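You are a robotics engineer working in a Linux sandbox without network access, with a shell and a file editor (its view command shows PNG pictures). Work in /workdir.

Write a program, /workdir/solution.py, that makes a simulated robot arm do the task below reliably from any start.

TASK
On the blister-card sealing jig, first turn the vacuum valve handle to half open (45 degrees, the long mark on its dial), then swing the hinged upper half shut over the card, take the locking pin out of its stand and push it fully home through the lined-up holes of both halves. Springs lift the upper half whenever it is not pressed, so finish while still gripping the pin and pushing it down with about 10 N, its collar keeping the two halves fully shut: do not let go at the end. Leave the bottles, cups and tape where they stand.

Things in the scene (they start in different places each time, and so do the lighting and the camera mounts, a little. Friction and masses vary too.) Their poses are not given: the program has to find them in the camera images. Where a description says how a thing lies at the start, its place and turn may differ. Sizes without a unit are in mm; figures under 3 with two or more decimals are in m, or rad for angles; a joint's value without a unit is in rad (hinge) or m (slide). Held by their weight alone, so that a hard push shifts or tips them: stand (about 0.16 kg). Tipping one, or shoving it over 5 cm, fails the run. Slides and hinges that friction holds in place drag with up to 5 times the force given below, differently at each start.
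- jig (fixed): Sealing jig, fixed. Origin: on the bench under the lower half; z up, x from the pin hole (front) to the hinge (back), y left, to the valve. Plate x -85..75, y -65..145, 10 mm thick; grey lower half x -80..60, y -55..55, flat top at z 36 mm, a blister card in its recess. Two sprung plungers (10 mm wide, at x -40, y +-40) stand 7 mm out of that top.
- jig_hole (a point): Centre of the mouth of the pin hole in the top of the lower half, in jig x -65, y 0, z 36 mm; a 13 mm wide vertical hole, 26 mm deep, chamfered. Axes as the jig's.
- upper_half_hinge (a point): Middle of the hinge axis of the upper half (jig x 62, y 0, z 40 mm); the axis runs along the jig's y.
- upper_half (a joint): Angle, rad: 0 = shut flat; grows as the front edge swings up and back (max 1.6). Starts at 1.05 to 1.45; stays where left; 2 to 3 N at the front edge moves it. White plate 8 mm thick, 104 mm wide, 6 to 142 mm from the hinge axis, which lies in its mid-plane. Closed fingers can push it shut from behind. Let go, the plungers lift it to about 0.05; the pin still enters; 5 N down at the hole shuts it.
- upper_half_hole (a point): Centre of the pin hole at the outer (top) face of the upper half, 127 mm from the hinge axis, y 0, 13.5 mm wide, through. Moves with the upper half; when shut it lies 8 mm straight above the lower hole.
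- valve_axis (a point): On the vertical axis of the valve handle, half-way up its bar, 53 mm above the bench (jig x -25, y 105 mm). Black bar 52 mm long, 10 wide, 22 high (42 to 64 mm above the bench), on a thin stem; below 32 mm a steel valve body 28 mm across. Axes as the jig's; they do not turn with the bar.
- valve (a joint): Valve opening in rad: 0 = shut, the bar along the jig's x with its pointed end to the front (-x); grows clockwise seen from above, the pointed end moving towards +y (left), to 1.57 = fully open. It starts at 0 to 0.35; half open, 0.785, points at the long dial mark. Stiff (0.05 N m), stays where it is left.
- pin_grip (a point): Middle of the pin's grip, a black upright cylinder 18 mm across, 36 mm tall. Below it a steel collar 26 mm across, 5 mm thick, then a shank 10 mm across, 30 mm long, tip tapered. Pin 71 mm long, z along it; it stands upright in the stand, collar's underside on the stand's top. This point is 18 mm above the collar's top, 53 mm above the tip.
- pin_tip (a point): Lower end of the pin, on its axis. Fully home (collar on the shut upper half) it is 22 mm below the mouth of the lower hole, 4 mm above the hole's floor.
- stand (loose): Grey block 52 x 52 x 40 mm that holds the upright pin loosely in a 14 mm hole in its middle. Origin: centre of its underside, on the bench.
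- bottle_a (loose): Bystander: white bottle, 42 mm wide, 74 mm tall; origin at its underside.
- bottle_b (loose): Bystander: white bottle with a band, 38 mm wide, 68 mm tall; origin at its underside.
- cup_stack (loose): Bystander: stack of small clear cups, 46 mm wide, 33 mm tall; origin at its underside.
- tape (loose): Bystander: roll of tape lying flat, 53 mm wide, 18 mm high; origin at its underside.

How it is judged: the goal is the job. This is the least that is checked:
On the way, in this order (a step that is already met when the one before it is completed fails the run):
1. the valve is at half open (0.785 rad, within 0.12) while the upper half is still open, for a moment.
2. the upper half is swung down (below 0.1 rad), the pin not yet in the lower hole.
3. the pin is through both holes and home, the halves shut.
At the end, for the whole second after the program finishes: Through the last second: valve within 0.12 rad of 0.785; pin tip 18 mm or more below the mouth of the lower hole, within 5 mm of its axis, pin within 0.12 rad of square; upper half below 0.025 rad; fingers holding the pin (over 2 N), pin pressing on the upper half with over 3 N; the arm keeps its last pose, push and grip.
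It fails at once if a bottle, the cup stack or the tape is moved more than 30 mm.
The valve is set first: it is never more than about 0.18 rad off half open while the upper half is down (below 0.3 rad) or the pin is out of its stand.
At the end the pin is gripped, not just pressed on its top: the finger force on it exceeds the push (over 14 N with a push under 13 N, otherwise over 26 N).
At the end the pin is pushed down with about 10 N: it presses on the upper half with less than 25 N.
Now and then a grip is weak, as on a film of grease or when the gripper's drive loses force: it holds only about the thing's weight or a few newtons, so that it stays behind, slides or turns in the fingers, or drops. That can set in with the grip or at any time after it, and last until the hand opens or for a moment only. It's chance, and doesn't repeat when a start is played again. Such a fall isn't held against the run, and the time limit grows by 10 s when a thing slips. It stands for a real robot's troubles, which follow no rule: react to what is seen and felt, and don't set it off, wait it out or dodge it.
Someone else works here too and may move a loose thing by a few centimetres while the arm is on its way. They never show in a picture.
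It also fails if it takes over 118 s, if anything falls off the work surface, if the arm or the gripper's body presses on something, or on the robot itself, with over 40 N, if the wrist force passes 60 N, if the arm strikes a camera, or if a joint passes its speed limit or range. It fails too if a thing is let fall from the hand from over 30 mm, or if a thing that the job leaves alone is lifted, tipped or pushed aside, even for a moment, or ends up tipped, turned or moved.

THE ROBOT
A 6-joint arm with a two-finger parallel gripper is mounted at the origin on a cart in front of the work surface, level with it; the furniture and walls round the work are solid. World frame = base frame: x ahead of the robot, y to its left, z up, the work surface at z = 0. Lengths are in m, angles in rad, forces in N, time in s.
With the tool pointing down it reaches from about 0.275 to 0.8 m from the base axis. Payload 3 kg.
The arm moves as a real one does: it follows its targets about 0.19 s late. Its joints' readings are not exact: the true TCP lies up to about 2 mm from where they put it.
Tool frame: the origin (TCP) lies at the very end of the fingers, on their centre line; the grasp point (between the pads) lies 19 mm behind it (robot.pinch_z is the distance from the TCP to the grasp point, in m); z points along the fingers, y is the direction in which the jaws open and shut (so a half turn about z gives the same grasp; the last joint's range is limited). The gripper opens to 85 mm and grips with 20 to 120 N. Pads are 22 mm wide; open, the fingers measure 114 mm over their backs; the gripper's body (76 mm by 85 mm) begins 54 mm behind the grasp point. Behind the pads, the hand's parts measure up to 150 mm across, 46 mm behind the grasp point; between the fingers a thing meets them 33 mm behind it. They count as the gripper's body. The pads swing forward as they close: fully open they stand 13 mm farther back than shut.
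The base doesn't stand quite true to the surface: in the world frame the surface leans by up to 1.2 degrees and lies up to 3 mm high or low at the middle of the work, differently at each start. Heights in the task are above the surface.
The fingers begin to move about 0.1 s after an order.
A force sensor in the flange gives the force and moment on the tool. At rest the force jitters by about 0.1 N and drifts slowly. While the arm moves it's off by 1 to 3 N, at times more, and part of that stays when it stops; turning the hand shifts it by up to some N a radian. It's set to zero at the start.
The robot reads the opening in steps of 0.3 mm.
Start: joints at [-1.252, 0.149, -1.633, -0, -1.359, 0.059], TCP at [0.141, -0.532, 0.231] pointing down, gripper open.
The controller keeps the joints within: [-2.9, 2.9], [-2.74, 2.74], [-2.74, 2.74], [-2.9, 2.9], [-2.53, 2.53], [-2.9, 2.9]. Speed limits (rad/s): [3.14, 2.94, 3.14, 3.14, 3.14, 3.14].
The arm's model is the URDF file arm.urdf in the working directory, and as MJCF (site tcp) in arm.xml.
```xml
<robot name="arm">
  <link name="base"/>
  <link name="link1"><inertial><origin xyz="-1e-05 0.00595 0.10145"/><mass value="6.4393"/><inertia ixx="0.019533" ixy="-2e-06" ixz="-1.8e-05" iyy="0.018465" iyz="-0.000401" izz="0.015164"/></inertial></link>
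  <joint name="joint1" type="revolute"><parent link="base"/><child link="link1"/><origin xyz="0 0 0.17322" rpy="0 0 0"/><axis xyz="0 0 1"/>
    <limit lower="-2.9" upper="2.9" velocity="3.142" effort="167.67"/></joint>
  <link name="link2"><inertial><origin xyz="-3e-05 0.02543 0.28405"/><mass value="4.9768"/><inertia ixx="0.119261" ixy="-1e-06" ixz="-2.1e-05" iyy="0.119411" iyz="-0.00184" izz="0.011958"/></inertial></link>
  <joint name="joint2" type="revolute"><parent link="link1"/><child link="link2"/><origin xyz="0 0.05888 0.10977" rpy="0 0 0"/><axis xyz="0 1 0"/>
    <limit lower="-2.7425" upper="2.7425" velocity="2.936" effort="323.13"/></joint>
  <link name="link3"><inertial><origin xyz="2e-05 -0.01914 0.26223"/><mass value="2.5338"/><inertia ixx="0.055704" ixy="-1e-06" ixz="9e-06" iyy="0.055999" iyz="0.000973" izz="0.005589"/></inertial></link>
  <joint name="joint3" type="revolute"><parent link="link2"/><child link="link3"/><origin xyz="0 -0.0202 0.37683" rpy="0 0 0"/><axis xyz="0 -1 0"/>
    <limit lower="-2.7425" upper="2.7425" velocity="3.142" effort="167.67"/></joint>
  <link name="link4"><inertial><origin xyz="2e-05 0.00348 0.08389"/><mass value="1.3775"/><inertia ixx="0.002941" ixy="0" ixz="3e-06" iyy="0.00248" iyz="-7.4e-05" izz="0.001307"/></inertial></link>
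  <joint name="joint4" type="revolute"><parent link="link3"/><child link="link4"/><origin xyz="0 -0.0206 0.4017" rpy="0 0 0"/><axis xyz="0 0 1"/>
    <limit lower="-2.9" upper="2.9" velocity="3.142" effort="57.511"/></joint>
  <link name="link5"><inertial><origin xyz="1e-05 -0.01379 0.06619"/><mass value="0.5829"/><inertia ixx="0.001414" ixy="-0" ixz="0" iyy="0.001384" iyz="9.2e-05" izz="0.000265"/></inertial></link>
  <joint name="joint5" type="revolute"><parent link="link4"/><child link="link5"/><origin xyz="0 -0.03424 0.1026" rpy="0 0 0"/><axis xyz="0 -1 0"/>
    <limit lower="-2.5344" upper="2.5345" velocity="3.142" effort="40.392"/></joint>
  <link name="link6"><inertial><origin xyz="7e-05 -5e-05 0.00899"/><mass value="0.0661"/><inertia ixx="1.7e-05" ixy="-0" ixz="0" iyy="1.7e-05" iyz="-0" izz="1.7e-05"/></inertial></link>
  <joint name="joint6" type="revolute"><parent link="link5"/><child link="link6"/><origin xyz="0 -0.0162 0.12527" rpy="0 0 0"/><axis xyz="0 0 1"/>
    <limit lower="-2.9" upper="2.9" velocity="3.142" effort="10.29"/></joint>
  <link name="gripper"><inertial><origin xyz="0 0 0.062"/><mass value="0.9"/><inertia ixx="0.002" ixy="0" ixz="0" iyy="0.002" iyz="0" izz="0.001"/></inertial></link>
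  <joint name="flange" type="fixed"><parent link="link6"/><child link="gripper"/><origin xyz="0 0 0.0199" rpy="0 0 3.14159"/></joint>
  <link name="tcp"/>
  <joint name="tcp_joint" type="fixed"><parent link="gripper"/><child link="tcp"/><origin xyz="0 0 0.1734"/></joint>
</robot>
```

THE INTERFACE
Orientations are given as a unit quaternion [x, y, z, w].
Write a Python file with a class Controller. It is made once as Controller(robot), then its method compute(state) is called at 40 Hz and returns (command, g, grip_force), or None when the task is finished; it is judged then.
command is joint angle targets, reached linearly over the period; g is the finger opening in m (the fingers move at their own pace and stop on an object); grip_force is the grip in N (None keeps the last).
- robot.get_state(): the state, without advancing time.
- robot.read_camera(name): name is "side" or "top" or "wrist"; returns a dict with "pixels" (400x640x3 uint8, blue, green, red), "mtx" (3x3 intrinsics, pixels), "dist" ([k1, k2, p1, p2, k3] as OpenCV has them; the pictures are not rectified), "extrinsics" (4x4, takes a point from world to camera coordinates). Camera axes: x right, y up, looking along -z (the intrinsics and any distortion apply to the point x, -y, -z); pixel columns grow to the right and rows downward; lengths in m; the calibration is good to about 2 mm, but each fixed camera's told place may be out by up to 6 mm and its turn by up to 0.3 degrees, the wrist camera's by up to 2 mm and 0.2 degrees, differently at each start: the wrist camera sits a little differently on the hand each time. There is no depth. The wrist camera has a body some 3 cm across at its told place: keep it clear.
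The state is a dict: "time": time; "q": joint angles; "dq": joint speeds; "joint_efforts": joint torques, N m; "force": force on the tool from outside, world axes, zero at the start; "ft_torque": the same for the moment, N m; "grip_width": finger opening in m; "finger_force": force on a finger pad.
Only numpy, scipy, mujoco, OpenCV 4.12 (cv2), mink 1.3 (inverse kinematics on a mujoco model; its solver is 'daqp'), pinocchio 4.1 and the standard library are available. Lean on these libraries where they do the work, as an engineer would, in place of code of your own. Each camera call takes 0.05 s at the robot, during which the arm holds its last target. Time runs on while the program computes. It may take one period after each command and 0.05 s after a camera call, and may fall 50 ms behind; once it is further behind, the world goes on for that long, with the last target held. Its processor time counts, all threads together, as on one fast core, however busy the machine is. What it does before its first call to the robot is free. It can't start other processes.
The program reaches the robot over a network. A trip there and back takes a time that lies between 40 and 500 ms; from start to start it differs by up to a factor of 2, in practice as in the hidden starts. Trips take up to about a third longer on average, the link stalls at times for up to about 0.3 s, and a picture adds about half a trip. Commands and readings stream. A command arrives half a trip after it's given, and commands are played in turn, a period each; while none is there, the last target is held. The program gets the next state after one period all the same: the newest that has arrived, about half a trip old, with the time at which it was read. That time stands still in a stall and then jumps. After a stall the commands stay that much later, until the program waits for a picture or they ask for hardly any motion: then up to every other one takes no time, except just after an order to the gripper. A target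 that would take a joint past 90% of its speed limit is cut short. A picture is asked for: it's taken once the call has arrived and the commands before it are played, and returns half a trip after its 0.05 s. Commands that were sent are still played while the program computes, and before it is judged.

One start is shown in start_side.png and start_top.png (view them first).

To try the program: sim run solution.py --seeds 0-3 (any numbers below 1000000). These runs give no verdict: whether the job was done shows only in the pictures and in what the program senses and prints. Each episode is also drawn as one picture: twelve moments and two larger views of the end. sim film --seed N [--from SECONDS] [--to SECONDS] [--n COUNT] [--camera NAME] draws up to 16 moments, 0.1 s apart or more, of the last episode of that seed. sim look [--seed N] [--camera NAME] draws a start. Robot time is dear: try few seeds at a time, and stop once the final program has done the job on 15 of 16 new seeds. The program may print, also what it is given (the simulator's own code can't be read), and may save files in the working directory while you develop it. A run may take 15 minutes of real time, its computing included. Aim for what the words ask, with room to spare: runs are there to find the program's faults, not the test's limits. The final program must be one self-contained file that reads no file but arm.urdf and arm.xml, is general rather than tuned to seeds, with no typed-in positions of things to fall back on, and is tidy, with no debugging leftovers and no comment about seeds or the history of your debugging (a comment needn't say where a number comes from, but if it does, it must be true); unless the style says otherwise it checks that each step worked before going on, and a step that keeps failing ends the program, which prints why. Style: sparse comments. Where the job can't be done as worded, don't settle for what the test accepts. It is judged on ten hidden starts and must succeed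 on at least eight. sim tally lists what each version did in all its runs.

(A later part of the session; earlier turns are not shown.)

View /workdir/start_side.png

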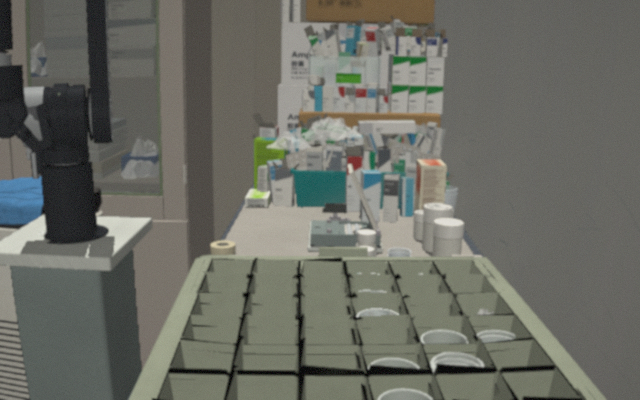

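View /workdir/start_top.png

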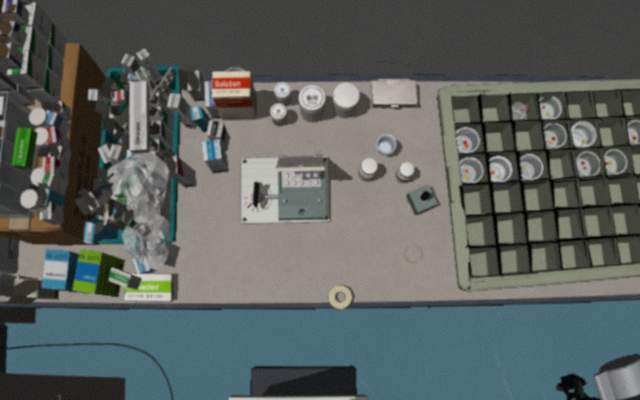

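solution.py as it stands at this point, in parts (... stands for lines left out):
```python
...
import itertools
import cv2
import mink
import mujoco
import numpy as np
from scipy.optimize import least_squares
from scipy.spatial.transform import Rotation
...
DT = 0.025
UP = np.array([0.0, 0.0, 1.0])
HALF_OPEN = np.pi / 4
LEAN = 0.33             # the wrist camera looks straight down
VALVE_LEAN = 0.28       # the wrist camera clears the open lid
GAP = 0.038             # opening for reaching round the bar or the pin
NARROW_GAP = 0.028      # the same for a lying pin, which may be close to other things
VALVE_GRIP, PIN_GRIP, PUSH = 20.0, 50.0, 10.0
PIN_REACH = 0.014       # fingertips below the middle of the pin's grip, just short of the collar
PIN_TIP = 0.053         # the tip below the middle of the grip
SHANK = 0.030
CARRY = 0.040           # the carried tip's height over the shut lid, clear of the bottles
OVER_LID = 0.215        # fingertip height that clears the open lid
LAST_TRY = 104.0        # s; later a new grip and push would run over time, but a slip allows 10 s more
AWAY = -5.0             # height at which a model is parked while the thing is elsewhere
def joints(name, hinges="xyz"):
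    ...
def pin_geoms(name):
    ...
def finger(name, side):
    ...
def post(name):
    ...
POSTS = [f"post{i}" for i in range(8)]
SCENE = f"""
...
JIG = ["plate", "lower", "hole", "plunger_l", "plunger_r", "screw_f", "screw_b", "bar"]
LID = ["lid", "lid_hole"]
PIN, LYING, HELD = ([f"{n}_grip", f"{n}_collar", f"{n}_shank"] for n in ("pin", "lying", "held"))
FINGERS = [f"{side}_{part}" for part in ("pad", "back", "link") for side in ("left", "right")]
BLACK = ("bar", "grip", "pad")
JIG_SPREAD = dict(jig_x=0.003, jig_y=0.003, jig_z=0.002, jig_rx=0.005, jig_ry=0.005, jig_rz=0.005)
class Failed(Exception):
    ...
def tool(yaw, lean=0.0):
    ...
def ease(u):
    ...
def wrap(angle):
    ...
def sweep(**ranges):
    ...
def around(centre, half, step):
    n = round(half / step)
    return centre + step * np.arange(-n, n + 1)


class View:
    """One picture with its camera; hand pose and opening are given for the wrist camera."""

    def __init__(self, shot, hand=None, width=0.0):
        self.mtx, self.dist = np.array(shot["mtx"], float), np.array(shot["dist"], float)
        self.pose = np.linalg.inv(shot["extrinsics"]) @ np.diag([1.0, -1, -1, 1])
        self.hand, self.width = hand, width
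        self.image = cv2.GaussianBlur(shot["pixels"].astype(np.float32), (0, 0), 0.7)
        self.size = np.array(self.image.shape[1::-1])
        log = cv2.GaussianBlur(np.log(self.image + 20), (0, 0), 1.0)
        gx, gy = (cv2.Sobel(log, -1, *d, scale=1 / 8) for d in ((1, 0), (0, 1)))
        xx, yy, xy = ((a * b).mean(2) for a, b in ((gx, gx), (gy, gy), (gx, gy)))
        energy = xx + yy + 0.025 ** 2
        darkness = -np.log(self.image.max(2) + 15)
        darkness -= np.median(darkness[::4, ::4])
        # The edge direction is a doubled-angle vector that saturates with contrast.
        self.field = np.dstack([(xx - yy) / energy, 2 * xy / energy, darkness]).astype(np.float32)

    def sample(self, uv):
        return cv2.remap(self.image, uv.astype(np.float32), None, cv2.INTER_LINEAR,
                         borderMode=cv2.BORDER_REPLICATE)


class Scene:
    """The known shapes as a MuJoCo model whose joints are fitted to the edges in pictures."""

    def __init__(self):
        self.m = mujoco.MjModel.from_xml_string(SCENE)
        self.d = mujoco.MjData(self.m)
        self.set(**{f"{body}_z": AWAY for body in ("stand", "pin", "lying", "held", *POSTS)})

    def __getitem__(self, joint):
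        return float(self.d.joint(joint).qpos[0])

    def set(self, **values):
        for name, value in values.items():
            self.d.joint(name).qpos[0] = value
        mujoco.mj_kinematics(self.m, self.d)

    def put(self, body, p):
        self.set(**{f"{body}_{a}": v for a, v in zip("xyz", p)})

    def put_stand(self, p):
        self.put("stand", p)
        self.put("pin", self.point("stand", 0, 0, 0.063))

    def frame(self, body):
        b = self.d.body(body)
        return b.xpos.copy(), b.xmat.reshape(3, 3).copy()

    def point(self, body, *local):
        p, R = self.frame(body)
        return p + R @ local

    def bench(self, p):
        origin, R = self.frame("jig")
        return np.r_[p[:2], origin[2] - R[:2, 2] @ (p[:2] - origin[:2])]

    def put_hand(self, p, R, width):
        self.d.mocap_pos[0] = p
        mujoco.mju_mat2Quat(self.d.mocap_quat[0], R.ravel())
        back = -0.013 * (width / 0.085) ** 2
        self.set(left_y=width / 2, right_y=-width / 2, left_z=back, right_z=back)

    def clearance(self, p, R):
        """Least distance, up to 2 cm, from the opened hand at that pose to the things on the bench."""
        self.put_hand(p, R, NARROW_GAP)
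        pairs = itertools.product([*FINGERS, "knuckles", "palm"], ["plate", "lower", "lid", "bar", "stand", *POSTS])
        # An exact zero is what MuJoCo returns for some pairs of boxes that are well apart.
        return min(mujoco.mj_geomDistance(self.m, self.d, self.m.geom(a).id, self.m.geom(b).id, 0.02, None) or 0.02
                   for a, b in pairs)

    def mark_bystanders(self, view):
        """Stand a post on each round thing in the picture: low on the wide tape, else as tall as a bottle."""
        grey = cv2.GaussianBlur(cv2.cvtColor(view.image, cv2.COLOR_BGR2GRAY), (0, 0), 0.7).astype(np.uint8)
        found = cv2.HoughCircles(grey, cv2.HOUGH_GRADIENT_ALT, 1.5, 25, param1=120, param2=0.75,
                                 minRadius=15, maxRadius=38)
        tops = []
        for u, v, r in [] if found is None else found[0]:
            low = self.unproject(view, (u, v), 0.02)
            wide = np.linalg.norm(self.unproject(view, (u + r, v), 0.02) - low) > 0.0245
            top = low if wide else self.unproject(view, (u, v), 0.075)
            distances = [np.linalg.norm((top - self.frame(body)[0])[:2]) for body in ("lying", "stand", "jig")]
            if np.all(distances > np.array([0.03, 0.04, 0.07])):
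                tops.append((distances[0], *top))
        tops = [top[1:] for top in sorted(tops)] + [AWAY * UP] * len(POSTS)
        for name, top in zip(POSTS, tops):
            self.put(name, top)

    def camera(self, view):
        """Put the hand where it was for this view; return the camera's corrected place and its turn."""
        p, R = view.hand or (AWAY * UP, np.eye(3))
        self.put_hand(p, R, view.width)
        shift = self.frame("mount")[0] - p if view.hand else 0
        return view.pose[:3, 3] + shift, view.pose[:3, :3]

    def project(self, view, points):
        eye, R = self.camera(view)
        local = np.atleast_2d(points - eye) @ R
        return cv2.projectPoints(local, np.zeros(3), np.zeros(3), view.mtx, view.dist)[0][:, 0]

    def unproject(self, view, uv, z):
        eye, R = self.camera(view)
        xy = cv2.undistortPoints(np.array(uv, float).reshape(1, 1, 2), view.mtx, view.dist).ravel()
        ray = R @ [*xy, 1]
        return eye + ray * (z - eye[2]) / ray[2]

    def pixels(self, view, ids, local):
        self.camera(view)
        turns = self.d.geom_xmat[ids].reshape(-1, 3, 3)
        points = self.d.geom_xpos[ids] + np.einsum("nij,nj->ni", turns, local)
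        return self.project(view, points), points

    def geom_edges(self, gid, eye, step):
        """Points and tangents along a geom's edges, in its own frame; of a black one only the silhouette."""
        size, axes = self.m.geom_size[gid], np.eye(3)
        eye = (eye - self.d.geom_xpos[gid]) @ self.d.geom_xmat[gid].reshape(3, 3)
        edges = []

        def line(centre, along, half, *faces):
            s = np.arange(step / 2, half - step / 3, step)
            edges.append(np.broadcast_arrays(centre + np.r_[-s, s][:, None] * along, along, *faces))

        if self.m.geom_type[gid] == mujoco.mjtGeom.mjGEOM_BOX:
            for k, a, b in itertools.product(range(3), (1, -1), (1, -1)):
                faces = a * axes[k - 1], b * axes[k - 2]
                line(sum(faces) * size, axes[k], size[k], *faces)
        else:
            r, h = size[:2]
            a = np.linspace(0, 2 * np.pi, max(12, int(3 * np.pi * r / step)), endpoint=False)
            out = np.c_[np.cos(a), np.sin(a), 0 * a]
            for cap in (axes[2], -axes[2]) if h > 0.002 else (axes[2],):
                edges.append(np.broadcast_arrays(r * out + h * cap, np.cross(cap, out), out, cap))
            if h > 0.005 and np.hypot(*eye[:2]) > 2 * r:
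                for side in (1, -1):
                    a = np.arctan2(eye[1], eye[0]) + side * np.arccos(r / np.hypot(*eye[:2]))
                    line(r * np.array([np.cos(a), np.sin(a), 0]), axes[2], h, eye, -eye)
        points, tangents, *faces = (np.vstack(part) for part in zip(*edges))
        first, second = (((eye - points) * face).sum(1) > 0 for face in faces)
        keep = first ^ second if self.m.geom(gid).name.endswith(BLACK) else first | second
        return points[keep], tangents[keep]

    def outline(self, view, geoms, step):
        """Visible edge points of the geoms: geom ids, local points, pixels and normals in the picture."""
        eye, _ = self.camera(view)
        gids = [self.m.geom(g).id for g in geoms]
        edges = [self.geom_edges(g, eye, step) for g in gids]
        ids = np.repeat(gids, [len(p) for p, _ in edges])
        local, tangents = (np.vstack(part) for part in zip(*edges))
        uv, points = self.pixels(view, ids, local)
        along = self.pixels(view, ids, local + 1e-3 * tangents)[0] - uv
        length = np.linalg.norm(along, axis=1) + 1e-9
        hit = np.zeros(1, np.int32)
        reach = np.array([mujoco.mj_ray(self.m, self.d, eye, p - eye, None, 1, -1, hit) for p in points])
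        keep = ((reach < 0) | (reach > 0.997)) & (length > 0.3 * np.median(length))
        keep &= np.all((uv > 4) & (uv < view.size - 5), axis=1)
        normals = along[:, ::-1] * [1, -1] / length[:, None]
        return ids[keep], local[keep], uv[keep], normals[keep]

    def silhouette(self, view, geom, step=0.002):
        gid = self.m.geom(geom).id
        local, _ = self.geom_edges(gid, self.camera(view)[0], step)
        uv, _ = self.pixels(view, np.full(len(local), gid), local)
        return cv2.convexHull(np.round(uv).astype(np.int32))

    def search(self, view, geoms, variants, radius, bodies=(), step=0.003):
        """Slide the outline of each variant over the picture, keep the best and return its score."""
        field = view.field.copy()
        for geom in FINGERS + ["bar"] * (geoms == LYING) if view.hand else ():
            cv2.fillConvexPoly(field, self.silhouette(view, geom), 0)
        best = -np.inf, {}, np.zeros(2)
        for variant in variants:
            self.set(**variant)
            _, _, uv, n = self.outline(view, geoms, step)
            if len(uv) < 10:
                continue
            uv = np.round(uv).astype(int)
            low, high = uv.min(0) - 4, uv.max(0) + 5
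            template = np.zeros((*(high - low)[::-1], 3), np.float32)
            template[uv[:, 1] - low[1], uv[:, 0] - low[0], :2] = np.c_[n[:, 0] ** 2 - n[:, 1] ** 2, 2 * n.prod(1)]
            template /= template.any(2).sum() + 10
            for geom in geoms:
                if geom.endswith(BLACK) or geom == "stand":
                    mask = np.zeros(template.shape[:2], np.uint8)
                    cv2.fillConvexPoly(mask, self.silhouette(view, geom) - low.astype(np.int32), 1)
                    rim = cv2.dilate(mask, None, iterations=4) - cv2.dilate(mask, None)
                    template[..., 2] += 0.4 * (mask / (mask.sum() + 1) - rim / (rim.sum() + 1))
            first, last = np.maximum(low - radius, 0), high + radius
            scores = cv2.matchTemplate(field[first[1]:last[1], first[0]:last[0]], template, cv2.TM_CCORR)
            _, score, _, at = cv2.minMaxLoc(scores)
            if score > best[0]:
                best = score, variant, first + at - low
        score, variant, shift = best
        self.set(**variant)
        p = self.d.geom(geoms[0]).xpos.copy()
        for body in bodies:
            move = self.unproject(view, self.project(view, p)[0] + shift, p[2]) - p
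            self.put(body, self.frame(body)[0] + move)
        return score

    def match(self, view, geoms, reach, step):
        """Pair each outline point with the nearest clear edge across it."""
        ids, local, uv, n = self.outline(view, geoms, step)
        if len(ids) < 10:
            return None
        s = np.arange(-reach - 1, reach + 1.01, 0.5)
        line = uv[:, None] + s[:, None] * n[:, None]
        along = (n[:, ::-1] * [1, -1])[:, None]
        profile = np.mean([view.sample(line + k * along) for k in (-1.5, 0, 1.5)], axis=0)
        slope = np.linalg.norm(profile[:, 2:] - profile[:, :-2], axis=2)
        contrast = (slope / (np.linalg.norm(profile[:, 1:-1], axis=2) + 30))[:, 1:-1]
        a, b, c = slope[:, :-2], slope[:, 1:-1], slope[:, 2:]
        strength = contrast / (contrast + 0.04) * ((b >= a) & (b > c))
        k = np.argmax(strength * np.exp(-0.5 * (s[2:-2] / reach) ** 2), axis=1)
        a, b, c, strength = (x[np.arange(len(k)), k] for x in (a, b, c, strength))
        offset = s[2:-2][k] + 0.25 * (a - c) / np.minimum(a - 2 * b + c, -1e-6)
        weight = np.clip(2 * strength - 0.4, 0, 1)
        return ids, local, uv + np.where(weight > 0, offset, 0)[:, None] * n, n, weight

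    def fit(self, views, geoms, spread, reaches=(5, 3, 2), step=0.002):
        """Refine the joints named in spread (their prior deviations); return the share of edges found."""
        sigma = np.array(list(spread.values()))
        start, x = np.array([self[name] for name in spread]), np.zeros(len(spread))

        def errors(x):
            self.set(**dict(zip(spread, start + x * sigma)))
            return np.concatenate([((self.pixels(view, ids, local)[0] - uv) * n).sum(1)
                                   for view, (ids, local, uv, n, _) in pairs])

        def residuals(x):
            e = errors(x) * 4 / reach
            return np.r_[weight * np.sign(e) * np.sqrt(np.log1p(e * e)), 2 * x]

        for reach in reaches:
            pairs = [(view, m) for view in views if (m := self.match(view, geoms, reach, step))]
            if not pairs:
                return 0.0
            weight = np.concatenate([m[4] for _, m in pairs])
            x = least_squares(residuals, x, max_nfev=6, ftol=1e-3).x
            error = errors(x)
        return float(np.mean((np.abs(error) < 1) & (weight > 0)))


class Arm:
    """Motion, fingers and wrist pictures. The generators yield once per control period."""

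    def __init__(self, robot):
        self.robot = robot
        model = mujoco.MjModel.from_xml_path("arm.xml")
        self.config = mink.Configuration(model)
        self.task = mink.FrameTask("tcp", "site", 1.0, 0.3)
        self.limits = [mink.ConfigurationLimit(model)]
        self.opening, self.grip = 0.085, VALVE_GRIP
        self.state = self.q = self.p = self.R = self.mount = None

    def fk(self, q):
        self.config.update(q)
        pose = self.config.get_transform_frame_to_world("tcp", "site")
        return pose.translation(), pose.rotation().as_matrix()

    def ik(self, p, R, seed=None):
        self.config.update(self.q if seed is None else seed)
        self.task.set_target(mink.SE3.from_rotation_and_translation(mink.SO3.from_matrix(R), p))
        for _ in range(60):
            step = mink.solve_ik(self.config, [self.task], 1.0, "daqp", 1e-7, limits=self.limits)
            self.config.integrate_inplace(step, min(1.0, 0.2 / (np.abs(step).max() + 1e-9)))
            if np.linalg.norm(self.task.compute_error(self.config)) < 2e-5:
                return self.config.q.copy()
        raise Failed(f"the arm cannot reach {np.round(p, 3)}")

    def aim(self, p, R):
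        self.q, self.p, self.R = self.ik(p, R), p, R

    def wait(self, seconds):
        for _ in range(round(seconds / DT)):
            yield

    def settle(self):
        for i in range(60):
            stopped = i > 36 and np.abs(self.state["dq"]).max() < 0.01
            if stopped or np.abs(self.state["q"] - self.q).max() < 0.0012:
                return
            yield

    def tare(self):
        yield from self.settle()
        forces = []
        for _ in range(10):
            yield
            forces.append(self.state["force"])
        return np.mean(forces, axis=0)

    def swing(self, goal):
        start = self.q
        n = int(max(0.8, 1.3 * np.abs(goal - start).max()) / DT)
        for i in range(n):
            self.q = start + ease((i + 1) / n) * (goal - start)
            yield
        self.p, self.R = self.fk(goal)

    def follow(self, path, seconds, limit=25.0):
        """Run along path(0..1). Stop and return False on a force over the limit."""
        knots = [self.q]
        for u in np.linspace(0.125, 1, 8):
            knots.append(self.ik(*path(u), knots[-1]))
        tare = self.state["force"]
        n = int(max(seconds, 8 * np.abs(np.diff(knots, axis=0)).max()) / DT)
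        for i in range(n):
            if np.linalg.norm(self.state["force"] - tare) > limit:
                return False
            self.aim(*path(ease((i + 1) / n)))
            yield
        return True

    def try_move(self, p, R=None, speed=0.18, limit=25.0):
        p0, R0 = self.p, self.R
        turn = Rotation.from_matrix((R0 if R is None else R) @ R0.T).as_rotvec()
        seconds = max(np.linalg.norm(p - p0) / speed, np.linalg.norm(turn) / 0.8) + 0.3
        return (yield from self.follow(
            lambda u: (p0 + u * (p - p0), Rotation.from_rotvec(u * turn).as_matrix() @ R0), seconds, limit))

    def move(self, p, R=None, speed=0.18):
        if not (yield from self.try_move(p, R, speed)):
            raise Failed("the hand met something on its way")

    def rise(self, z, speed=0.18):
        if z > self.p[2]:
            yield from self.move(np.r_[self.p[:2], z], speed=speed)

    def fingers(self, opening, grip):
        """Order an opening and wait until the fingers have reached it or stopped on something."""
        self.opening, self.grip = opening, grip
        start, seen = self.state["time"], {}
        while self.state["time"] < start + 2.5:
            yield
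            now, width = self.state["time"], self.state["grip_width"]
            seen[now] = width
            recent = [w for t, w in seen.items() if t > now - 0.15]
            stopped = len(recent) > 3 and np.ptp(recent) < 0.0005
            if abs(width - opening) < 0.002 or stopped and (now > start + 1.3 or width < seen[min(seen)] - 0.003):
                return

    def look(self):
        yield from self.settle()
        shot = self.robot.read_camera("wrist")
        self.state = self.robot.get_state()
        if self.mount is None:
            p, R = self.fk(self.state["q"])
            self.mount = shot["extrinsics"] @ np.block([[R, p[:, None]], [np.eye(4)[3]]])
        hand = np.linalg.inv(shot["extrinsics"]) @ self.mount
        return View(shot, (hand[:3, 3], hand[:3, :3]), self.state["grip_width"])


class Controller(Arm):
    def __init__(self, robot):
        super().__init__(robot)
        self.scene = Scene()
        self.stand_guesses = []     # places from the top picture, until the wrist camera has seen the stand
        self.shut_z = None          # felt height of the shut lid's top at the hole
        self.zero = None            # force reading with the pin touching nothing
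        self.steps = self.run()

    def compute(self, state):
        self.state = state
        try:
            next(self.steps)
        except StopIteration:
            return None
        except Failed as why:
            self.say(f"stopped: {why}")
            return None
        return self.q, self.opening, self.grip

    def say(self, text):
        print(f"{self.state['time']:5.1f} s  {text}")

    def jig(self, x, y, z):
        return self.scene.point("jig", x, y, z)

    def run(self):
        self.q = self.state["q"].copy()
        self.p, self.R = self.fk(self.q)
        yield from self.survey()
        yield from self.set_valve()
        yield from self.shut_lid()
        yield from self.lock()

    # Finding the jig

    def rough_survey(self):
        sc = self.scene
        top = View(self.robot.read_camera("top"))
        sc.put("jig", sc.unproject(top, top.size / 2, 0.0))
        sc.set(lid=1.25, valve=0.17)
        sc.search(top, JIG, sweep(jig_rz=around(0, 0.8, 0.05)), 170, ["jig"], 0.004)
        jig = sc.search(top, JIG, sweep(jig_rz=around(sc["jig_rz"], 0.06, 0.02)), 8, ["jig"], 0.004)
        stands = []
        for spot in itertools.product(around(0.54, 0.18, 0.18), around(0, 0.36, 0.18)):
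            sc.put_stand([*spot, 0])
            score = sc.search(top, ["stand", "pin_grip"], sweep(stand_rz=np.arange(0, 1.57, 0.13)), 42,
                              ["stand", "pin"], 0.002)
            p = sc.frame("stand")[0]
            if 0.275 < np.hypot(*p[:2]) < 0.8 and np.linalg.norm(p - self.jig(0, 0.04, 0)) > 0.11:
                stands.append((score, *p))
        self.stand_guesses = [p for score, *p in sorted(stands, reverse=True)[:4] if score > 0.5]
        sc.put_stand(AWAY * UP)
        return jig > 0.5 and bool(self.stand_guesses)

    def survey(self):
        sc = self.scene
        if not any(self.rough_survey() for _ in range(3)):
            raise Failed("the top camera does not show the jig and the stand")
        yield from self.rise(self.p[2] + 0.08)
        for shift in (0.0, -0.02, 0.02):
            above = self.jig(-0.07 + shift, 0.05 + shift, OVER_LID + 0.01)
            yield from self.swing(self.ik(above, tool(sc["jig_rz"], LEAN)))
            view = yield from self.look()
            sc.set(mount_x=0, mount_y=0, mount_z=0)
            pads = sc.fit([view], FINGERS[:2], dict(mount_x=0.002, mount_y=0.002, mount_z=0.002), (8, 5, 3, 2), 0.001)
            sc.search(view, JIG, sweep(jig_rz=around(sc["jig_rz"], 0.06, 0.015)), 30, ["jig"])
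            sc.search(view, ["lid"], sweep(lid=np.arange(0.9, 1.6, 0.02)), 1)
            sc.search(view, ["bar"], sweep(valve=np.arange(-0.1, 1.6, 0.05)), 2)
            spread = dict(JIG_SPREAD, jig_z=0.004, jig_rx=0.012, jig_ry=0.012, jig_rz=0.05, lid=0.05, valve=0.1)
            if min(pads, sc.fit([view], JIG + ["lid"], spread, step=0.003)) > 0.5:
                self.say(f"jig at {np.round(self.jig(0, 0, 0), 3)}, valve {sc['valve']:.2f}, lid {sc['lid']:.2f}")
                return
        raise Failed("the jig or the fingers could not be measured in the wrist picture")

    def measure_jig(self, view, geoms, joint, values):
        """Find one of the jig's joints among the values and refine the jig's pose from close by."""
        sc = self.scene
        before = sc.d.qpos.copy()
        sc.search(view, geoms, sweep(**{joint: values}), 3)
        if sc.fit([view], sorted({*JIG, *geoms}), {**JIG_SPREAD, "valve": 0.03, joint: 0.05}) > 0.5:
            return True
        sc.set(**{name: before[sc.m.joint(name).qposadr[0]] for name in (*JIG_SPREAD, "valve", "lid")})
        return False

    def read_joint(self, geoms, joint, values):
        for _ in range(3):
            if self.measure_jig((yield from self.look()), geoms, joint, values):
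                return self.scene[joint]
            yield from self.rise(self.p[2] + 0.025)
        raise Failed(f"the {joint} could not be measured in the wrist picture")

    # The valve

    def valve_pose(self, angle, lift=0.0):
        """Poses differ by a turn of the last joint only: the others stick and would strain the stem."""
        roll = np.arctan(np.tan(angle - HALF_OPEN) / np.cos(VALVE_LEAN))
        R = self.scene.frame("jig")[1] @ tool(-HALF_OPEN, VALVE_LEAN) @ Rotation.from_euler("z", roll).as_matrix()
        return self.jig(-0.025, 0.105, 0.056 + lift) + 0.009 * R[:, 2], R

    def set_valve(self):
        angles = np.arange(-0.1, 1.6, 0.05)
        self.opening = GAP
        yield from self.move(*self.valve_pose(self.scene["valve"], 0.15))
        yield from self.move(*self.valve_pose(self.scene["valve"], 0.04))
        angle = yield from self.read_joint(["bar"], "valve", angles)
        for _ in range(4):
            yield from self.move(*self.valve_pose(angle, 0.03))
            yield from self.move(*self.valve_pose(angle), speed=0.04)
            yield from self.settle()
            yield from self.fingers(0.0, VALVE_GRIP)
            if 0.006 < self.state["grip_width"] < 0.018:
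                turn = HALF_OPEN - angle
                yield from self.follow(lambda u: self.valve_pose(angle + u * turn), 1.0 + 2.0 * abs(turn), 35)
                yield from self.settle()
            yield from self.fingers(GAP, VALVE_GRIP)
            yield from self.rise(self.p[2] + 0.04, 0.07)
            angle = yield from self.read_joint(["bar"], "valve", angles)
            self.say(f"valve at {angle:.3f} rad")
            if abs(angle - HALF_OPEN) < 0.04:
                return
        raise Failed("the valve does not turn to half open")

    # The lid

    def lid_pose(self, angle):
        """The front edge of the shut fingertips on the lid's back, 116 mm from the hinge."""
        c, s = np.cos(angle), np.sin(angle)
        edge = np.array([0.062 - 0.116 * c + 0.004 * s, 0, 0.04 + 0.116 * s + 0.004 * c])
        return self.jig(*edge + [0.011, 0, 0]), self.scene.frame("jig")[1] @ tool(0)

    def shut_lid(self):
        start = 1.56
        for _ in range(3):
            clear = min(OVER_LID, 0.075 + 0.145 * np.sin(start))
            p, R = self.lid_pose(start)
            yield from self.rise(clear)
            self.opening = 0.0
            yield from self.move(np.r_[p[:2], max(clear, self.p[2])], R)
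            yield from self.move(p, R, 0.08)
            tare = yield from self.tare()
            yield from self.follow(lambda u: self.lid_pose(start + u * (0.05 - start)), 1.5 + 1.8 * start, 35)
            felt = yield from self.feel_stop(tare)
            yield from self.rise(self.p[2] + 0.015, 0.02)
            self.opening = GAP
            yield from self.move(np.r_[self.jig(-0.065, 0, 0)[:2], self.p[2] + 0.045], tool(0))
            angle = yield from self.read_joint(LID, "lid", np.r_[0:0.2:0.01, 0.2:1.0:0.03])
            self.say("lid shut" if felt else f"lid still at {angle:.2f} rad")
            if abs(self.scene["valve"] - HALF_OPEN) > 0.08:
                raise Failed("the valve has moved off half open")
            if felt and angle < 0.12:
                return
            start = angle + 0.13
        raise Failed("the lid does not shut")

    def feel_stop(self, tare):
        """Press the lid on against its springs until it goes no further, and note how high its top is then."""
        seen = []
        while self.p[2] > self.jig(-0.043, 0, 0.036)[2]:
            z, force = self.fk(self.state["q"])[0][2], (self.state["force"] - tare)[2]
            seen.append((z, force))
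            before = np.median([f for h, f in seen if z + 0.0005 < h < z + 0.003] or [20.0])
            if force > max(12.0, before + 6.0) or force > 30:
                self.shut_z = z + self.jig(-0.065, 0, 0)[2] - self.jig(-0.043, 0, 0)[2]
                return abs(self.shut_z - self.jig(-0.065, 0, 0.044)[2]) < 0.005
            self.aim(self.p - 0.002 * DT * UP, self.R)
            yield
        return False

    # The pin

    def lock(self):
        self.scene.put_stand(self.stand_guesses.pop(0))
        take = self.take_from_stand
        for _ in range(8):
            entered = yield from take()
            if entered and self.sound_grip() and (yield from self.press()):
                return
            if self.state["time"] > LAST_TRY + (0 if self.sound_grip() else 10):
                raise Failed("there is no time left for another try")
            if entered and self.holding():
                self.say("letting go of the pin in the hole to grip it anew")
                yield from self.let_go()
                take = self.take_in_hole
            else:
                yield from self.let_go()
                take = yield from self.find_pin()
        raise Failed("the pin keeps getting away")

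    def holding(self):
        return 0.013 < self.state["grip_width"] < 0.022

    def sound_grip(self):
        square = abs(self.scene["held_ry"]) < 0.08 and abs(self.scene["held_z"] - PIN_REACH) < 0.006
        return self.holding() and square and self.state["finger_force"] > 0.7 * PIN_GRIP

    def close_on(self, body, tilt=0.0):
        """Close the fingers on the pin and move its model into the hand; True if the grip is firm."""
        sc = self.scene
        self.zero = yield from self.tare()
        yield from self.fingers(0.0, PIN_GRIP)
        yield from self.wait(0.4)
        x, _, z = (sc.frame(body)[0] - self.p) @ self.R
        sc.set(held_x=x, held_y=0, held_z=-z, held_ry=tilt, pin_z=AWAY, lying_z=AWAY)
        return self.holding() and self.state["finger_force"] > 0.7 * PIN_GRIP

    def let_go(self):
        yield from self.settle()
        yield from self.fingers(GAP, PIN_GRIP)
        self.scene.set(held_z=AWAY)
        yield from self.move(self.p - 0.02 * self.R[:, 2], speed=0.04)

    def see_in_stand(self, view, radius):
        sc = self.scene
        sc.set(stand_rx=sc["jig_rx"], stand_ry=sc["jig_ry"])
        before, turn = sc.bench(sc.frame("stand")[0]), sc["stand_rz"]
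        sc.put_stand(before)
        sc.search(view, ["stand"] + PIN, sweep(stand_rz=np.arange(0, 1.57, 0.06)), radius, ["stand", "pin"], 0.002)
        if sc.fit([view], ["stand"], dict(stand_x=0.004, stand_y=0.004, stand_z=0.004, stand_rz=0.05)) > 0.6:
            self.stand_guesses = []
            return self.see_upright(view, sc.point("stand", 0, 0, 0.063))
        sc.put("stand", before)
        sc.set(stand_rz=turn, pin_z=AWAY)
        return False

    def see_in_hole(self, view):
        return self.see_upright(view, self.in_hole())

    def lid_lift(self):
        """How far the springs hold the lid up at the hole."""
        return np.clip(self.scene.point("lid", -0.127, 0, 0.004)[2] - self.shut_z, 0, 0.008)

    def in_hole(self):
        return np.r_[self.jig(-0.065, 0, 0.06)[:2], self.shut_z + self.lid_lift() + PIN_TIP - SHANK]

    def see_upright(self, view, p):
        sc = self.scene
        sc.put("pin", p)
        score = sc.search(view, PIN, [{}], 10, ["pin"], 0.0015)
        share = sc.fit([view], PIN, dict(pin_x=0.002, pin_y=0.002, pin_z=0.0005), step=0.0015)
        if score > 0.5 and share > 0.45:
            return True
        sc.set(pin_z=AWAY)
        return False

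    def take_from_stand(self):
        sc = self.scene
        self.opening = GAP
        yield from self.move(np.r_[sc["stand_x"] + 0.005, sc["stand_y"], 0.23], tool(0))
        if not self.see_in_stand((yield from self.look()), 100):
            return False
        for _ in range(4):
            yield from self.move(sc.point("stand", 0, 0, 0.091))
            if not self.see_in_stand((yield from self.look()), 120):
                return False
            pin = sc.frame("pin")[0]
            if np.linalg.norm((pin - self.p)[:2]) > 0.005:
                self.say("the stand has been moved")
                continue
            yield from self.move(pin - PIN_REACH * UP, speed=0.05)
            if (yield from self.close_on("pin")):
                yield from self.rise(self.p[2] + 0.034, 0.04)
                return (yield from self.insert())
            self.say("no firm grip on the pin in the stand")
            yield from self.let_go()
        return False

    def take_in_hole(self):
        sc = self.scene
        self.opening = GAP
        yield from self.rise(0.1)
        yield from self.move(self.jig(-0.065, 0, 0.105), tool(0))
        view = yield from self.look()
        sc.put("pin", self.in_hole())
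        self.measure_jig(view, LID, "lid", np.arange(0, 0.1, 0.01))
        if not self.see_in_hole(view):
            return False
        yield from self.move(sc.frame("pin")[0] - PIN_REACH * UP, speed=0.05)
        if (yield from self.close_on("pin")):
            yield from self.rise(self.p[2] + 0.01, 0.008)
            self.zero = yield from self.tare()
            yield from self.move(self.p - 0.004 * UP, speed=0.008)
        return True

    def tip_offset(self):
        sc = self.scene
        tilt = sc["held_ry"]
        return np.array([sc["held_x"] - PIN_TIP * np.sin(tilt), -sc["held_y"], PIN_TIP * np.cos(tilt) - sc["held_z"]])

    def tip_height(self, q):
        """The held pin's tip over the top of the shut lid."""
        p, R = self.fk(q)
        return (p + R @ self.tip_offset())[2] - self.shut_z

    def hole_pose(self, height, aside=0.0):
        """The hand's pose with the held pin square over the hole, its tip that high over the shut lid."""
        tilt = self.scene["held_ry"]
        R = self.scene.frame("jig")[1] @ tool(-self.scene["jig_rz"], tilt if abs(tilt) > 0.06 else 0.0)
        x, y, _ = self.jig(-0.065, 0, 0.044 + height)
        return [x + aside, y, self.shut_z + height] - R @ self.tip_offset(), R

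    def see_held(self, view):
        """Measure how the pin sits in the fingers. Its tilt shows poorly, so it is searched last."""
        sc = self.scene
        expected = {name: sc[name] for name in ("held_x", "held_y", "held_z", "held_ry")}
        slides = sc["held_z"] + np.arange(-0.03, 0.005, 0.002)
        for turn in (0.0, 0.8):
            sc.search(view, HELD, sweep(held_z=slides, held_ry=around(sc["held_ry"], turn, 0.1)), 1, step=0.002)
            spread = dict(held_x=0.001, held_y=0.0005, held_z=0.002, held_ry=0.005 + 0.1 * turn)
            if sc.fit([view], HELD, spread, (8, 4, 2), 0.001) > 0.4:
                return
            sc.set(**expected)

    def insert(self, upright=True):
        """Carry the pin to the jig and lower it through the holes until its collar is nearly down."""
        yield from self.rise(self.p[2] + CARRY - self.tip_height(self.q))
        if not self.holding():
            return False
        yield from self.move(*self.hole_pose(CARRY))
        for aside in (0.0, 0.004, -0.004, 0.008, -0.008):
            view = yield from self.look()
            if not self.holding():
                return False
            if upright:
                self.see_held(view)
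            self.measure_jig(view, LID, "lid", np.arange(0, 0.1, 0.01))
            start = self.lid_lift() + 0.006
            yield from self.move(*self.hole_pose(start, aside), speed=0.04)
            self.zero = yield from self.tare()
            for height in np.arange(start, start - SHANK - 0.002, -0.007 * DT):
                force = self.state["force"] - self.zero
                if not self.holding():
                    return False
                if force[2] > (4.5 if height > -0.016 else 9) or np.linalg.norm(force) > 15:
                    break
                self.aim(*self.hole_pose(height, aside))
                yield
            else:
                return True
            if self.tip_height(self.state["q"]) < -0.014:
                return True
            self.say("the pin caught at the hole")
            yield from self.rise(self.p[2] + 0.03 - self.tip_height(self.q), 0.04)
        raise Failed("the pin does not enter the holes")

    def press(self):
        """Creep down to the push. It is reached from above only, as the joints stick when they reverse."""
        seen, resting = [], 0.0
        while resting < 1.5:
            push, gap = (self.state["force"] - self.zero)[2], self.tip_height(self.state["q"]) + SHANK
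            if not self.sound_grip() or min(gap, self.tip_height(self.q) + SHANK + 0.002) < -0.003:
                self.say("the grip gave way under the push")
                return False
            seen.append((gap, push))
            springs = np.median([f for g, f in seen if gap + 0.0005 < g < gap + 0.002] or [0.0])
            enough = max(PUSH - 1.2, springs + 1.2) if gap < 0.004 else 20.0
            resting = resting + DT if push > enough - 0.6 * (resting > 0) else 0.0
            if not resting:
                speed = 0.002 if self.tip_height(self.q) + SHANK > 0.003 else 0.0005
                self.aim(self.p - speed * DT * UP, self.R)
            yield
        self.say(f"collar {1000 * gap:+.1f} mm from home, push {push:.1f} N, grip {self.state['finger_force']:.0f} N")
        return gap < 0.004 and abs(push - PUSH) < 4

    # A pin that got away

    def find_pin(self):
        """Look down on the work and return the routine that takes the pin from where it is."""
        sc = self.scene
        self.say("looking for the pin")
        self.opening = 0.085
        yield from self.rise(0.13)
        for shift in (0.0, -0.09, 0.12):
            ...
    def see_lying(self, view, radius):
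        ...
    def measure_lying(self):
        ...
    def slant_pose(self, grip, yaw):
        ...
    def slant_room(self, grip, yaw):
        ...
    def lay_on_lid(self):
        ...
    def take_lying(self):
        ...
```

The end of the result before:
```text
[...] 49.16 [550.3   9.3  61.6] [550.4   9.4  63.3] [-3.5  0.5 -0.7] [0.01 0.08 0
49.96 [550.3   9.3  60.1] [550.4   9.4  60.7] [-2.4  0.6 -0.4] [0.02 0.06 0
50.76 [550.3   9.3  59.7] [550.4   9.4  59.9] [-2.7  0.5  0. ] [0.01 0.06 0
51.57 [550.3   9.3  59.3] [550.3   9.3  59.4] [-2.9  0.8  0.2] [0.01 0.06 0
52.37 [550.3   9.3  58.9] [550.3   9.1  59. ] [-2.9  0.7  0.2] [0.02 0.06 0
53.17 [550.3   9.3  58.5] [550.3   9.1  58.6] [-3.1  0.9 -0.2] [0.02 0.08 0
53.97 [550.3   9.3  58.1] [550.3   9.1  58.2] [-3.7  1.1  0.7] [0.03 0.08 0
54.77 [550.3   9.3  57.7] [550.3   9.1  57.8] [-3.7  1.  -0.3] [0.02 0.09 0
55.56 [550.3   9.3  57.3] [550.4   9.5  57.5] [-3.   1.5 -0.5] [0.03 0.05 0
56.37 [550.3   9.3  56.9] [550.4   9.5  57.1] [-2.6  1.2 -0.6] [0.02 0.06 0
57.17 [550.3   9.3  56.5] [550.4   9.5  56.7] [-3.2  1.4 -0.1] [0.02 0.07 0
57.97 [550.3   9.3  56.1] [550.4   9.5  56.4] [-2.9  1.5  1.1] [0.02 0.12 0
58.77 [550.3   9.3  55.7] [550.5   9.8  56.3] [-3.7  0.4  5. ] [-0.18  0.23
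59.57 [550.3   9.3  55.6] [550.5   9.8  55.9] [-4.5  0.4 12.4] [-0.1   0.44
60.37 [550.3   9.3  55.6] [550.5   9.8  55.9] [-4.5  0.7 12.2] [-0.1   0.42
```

```bash
cd /workdir; python - <<'E'
s=open('solution.py').read()
def rep(a,b,n=1):
    global s
    assert s.count(a)==n,(s.count(a),a)
    s=s.replace(a,b)
def between(a,b,new):
    global s
    i=s.index(a);j=s.index(b,i) if b else len(s);s=s[:i]+new+s[j:]
rep('''            yield from self.rise(self.p[2] + 0.01, 0.008)
            self.zero = yield from self.tare()
            yield from self.move(self.p - 0.004 * UP, speed=0.008)
''','''            yield from self.rise(self.p[2] + 0.012, 0.012)      # a run-up, so that the push builds smoothly
            self.zero = yield from self.tare()
''')
rep('''            view = yield from self.look()
            if not self.holding():
                return False
            if upright:
                self.see_held(view)
            self.measure_jig(view, LID, "lid", np.arange(0, 0.1, 0.01))
''','''            if upright:
                view = yield from self.look()
                if not self.holding():
                    return False
                self.see_held(view)
                self.measure_jig(view, LID, "lid", np.arange(0, 0.1, 0.01))
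''')
rep('self.p[2] + 0.03 - self.tip_height(self.q), 0.04','self.p[2] + 0.02 - self.tip_height(self.q), 0.04')
between('    def press','    # A pin that got away','''    def press(self):
        """Creep down to the push. It is reached from above only, as the joints stick when they reverse."""
        seen, resting = [], 0.0
        while resting < 1.5:
            force, gap = self.state["force"] - self.zero, self.tip_height(self.state["q"]) + SHANK
            push = force[2]
            if not self.sound_grip() or gap < -0.003 or self.tip_height(self.q) + SHANK < -0.008:
                self.say("the grip gave way under the push")
                return False
            seen.append((gap, push))
            springs = np.median([f for g, f in seen if gap + 0.0005 < g < gap + 0.002] or [0.0])
            enough = max(PUSH - 1.2, springs + 1.2) if gap < 0.004 else 14.0
            resting = resting + DT if push > enough - 0.6 * (resting > 0) else 0.0
            if not resting:
                speed = 0.003 if gap > 0.0038 and push < 7 else 0.0005
                sideways = np.clip(1e-4 * (force[:2] - np.clip(force[:2], -2, 2)), -0.3 * speed, 0.3 * speed)
                self.aim(self.p + DT * np.r_[sideways, -speed], self.R)
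            yield
        self.say(f"collar {1000 * gap:+.1f} mm from home, push {push:.1f} N, "
                 f"side load {np.hypot(*force[:2]):.1f} N, grip {self.state['finger_force']:.0f} N")
        return gap < 0.004 and abs(push - PUSH) < 4

''')
open('solution.py','w').write(s)
E
(cat solution.py dev/log.py dev/slide.py) > dev/try2.py; sim run dev/try2.py --seeds 20,21; (cat solution.py dev/log.py dev/drop.py) > dev/try.py; sim run dev/try.py --seeds 0,7
```

```text
seed 20: ran (70.25 s, 4.27 s of it while the program computed)
  peaks (forces smoothed over 0.04 s; joint_speed as a share of its limit): {'wrist_N': 19.33, 'joint_speed': 0.54}
  printed:
    data/r_21139_2812.pkl
      5.5 s  jig at [ 0.503  0.054 -0.002], valve 0.31, lid 1.17
     15.3 s  valve at 0.776 rad
     29.4 s  lid shut
     38.8 s  gripped 15 mm high, unknown to the model
     43.3 s  held -0.0003 -0.0048 -0.002
     49.8 s  letting go of the pin in the hole to grip it anew
     68.8 s  collar +0.8 mm from home, push 10.4 N, side load 5.9 N, grip 50 N
seed 21: ran (72.03 s, 4.02 s of it while the program computed)
  peaks (forces smoothed over 0.04 s; joint_speed as a share of its limit): {'wrist_N': 22.38, 'joint_speed': 0.52}
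  printed:
    data/r_21140_2813.pkl
      5.4 s  jig at [ 0.58   0.047 -0.001], valve 0.13, lid 1.31
     16.3 s  valve at 0.770 rad
     31.2 s  lid shut
     40.6 s  gripped 15 mm high, unknown to the model
     44.6 s  held -0.0008 -0.0032 0.004
     50.8 s  letting go of the pin in the hole to grip it anew
     70.5 s  collar +0.4 mm from home, push 13.8 N, side load 6.4 N, grip 50 N
seed 20 drawn, picture: /workdir/pics/film_38_20.png
seed 21 drawn, picture: /workdir/pics/film_38_21.png
2 run
seed 0: stopped at 118.01 s: out of time (118.01 s, 7.47 s of it while the program computed)
  peaks (forces smoothed over 0.04 s; joint_speed as a share of its limit): {'wrist_N': 23.99, 'joint_speed': 0.56}
  printed:
    data/r_21239_2850.pkl
      5.6 s  jig at [ 0.577 -0.024  0.001], valve 0.23, lid 1.46
     15.9 s  valve at 0.770 rad
     31.0 s  lid shut
     46.0 s  DROPPED
     48.4 s  looking for the pin
     56.9 s  the pin lies at [ 0.59  -0.127  0.016], pointing -3.10 rad
     77.0 s  the pin lies at [ 0.551 -0.029  0.059], pointing 0.85 rad
     94.1 s  letting go of the pin in the hole to grip it anew
    105.5 s  the grip gave way under the push
    105.5 s  letting go of the pin in the hole to grip it anew
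seed 7: ran (108.87 s, 7.0 s of it while the program computed)
  peaks (forces smoothed over 0.04 s; joint_speed as a share of its limit): {'wrist_N': 18.62, 'joint_speed': 0.56}
  printed:
    data/r_21239_2851.pkl
      5.2 s  jig at [ 0.614 -0.001  0.001], valve 0.21, lid 1.41
     15.1 s  valve at 0.777 rad
     29.6 s  lid shut
     44.2 s  DROPPED
     46.4 s  looking for the pin
     54.1 s  the pin lies at [ 0.494 -0.119  0.012], pointing -0.47 rad
     70.9 s  the pin lies at [ 0.591 -0.009  0.058], pointing 0.88 rad
     87.5 s  letting go of the pin in the hole to grip it anew
    107.4 s  collar +0.4 mm from home, push 10.2 N, side load 2.2 N, grip 50 N
seed 0 drawn, picture: /workdir/pics/film_40_0.png
seed 7 drawn, picture: /workdir/pics/film_40_7.png
2 run
```

```bash
cd /workdir; python dev/show.py data/r_21140_2813.pkl 50 71 18 | sed 's/\[[^]]*\] \([0-9.-]* [0-9.]*\)$/\1/'; echo; python dev/show.py data/r_21239_2850.pkl 99 118 16| sed 's/\[[^]]*\] \([0-9.-]* [0-9.]*\)$/\1/'
```

```text
50.02 [520.2  64.6  83.2] [520.2  64.8  85.9] [0. 0. 0.] 15.7 49.5
50.47 [520.1  64.6  80.1] [520.2  64.8  82.8] [0.3 0.7 0.6] 15.7 49.5
50.92 [520.1  64.6  77.6] [520.2  64.1  79.6] [ 0.7 -0.1  1. ] 15.7 49.5
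51.37 [520.1  64.6  77.6] [520.1  64.1  77.6] [ 0.3 -0.3  0.1] 15.7 49.5
51.83 [520.2  64.6  81.5] [520.2  64.2  77.6] [ 0.6 -0.8  0.9] 38.0 0.0
52.27 [520.5  64.8  97.4] [517.5  63.6  78.3] [ 0.8 -0.6  0.5] 38.0 0.0
52.73 [520.5  64.7 100.3] [520.2  64.1  96.8] [ 0.4 -0.5  0.4] 38.0 0.0
53.17 [519.7  64.6 103.3] [522.1  64.6 104.4] [ 0.9 -0.4  0.7] 38.0 0.0
53.62 [519.7  64.6 103.3] [519.9  65.6 103.8] [ 1.2 -0.6  0.5] 38.0 0.0
54.58 [519.7  64.6 102.2] [519.8  64.5 103.3] [ 1.2 -0.5  0.5] 38.0 0.0
55.04 [518.1  64.5  79.5] [520.2  64.6 102. ] [ 0.6 -0.5  0.9] 38.0 0.0
55.48 [516.6  64.5  56.8] [518.   64.2  75.8] [ 0.3 -1.7  0.5] 38.0 0.0
55.93 [516.5  64.5  55.8] [516.6  63.9  56.5] [ 1.3 -0.7  0.5] 38.0 0.0
56.38 [516.5  64.5  55.8] [516.6  63.9  55.8] [ 0.6 -0.3  0.2] 38.0 0.0
56.83 [516.5  64.5  55.8] [516.7  63.9  55.8] [-0.2 -0.4  5.7] 16.8 49.3
57.29 [516.5  64.5  55.8] [516.7  63.9  55.8] [ 0.1 -0.9  5.9] 16.8 49.3
57.74 [516.5  64.5  60.2] [516.6  63.9  55.8] [-0.2 -0.6  5.8] 16.8 49.3
58.19 [516.5  64.5  66.9] [515.8  63.8  56. ] [ 6.4  0.4 -0. ] 16.8 48.8
58.63 [516.5  64.5  67.8] [515.3  63.7  61.5] [11.1  2.  -2.4] 16.8 48.7
59.08 [516.5  64.5  67.8] [515.3  63.7  62. ] [11.2  2.3 -2.7] 16.8 48.8
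59.53 [516.5  64.5  67.8] [515.3  63.7  62. ] [11.2  2.4 -2.6] 16.8 48.8
59.99 [516.5  64.5  66.7] [515.3  63.7  62. ] [10.8  2.5 -2.3] 16.8 48.8
60.44 [516.5  64.5  65.4] [515.3  63.7  62. ] [11.1  2.  -2.4] 16.8 48.8
60.88 [516.5  64.5  64. ] [515.3  63.7  62. ] [11.   2.2 -2.4] 16.8 48.8
61.33 [516.5  64.5  62.7] [515.3  63.7  62. ] [11.2  2.5 -2.4] 16.8 48.8
61.78 [516.5  64.5  61.3] [515.4  63.7  62. ] [ 9.2  1.7 -1.8] 16.8 48.8
62.23 [516.5  64.5  60. ] [515.7  63.7  61.9] [ 6.4  0.7 -1.1] 16.8 48.9
62.68 [516.3  64.5  58.6] [515.8  63.8  60.3] [5.3 0.6 1. ] 16.8 49.1
63.14 [516.2  64.5  58. ] [515.9  63.8  58.2] [4.1 0.2 1.1] 16.8 49.0
63.58 [516.1  64.4  57.8] [516.   64.4  57.9] [ 2.8 -2.4  0.8] 16.8 49.1
64.04 [516.1  64.3  57.6] [516.1  64.5  57.8] [ 1.8 -1.6  1. ] 16.8 49.1
64.49 [516.   64.3  57.3] [516.2  64.5  57.7] [ 1.1 -1.   1.1] 16.8 49.1
64.94 [515.9  64.2  57.1] [516.4  64.5  57.6] [ 0.  -0.9  0.9] 16.8 49.1
65.39 [515.9  64.1  56.9] [516.5  64.6  57.6] [ 0.7 -1.2  0.7] 16.8 49.1
65.83 [515.8  64.1  56.7] [516.1  64.5  57. ] [ 1.9 -0.3  1. ] 16.8 49.1
66.29 [515.7  64.1  56.4] [516.   64.5  56.9] [ 3.2 -0.   0.8] 16.8 49.1
66.74 [515.7  64.   56.2] [515.9  64.4  56.7] [ 4.4 -0.3  1.3] 16.8 49.1
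67.19 [515.6  64.   56. ] [515.8  64.4  56. ] [ 5.1 -1.9  1.4] 16.8 49.1
67.63 [515.5  63.9  55.8] [515.7  64.4  55.9] [ 7.3 -1.   5.9] 16.8 49.6
68.08 [515.5  63.8  55.5] [515.7  64.4  55.9] [ 7.5 -1.   5.5] 16.8 49.6
68.53 [515.4  63.8  55.3] [515.8  64.4  55.9] [ 6.  -1.4  5.8] 16.8 49.7
68.98 [515.3  63.7  55.1] [515.8  64.4  55.9] [ 5.5 -1.5  6. ] 16.8 49.7
69.44 [515.3  63.7  55.1] [515.8  64.4  55.7] [ 5.8 -1.2 11.2] 16.8 50.2
69.88 [515.3  63.7  55.1] [515.8  64.4  55.7] [ 5.7 -1.1 11.3] 16.8 50.2
70.34 [515.3  63.7  55.1] [515.9  64.4  55.8] [ 5.8 -1.2 10.8] 16.8 50.2

99.08 [514.2  -6.7 106.7] [514.3  -6.6 106.8] [0. 0. 0.] 38.0 0.0
99.48 [514.1  -6.4  94.8] [514.3  -6.6 106.8] [ 0.  -0.3 -0.1] 38.0 0.0
99.88 [514.   -5.7  67.4] [515.6  -6.6  99.8] [-0.1 -0.5  0.4] 38.0 0.0
100.28 [514.   -5.4  56.9] [514.   -5.5  69.7] [-0.6 -0.1 -0. ] 38.0 0.0
100.68 [514.   -5.4  56.9] [513.9  -5.4  57.3] [-0.8 -0.1  0.6] 38.0 0.0
101.08 [514.   -5.4  56.9] [514.   -5.4  57. ] [-0.6 -0.4  0.2] 38.0 0.0
101.48 [514.   -5.4  56.9] [514.   -5.4  57. ] [-0.2  0.4  8.6] 16.8 49.2
101.88 [514.   -5.4  56.9] [514.   -5.4  57. ] [-0.1  0.3  8.1] 16.8 49.1
102.28 [514.   -5.4  58.5] [514.   -5.4  57. ] [-0.2  0.5  7.9] 16.8 49.1
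102.68 [514.   -5.4  64.9] [514.   -5.4  57. ] [-0.6  0.2  7.8] 16.8 49.1
103.08 [514.   -5.4  68.8] [512.   -5.5  57.8] [ 2.6 -2.6 -2.5] 16.8 48.7
103.47 [514.   -5.4  68.9] [511.7  -5.5  64.6] [ 4.  -2.9 -2.6] 16.8 48.7
103.88 [514.   -5.4  68.9] [512.9  -5.4  68.1] [-1.1 -0.9 -0.4] 16.8 48.9
104.28 [514.   -5.4  68.5] [513.7  -5.4  68.8] [ 0.2  0.2 -1.5] 16.8 48.9
104.68 [514.   -5.4  67.3] [513.7  -5.4  68.9] [ 0.6 -0.1 -1.7] 16.8 48.9
105.08 [514.   -5.4  66.1] [513.8  -5.4  68.9] [ 0.1 -0.3 -1.5] 16.8 48.9
105.47 [514.   -5.4  64.9] [515.6  -5.3  68.9] [-0.4 -1.3 -1.8] 16.8 38.9
105.88 [514.   -5.4  64.9] [515.3  -5.3  66.1] [ 0.   0.1 -0.6] 17.8 9.2
106.28 [514.   -5.4  64.9] [514.7  -5.3  65.5] [-0.   0.3 -0.5] 17.8 9.2
106.68 [514.   -5.4  64.9] [514.   -5.4  65. ] [-0.5 -0.3  0.8] 25.8 0.0
107.08 [514.   -5.4  72.6] [514.1  -5.4  65. ] [-0.5 -0.5  0.3] 38.0 0.0
107.48 [514.   -5.4  84.9] [511.4  -5.5  66. ] [-0.3 -0.5 -0.9] 38.0 0.0
107.88 [514.   -5.4 100. ] [513.4  -5.4  83.6] [ 0.1 -1.   0. ] 38.0 0.0
108.28 [514.1  -6.8 106.5] [514.3  -5.4  98.7] [-0.1 -0.1 -0.2] 38.0 0.0
108.68 [514.1  -6.8 106.5] [514.3  -5.4 106.3] [-0.  -1.2 -0. ] 38.0 0.0
109.08 [514.1  -6.8 106.5] [514.   -5.4 106.4] [-0.5 -1.  -0.7] 38.0 0.0
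110.09 [513.9  -6.8 101.1] [514.   -6.8 106.4] [-0.8 -0.2  0.2] 38.0 0.0
110.48 [513.2  -6.9  75.4] [515.1  -6.8 106.5] [-0.7  0.4 -1. ] 38.0 0.0
110.88 [512.8  -6.9  57.5] [514.   -6.8  78.8] [-0.4 -0.2 -0.1] 38.0 0.0
111.29 [512.7  -6.9  56.8] [512.8  -6.9  58.4] [-0.7 -0.1 -0.8] 38.0 0.0
111.69 [512.7  -6.9  56.8] [512.8  -6.9  57. ] [-0.  -0.8 -0.3] 38.0 0.0
112.08 [512.7  -6.9  56.8] [512.8  -6.9  56.8] [-0.3 -0.3 -0.4] 27.2 0.0
112.49 [512.7  -6.9  56.8] [512.8  -6.9  56.9] [-0.9 -0.3  7.2] 16.8 49.5
112.89 [512.7  -6.9  57.2] [512.8  -6.9  56.9] [-0.5 -0.2  7.1] 16.8 49.5
113.28 [512.7  -6.9  62.1] [512.8  -6.9  56.9] [-0.4 -0.4  7.4] 16.8 49.5
113.68 [512.7  -6.9  68. ] [512.6  -6.9  56.9] [ 1.  -0.2  6.8] 16.8 49.4
114.08 [512.7  -6.9  68.8] [511.2  -6.9  61.9] [ 6.9  1.5 -1.9] 16.8 48.7
114.49 [512.7  -6.9  68.8] [511.   -6.9  62.9] [ 8.6  1.4 -2.7] 16.8 48.7
114.89 [512.7  -6.9  68.8] [511.   -6.9  62.9] [ 8.7  1.2 -2.8] 16.8 48.7
115.29 [512.7  -6.9  68.4] [511.   -6.9  62.9] [ 8.6  1.3 -2.7] 16.8 48.7
115.69 [512.7  -6.9  67.2] [511.   -6.9  62.9] [ 9.   1.7 -2.7] 16.8 48.7
116.09 [512.7  -6.9  66. ] [511.   -6.9  62.9] [ 8.8  1.4 -3. ] 16.8 48.7
116.49 [512.7  -6.9  64.8] [511.   -6.9  62.9] [ 8.9  1.4 -3.1] 16.8 48.7
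116.89 [512.7  -6.9  63.6] [511.   -6.9  62.9] [ 8.7  1.3 -2.7] 16.8 48.7
117.29 [512.7  -6.9  62.4] [511.   -6.9  62.9] [ 9.   1.5 -2.6] 16.8 48.7
117.69 [512.7  -6.9  61.2] [511.3  -6.9  62.9] [ 4.6  1.2 -1.4] 16.8 48.7
```

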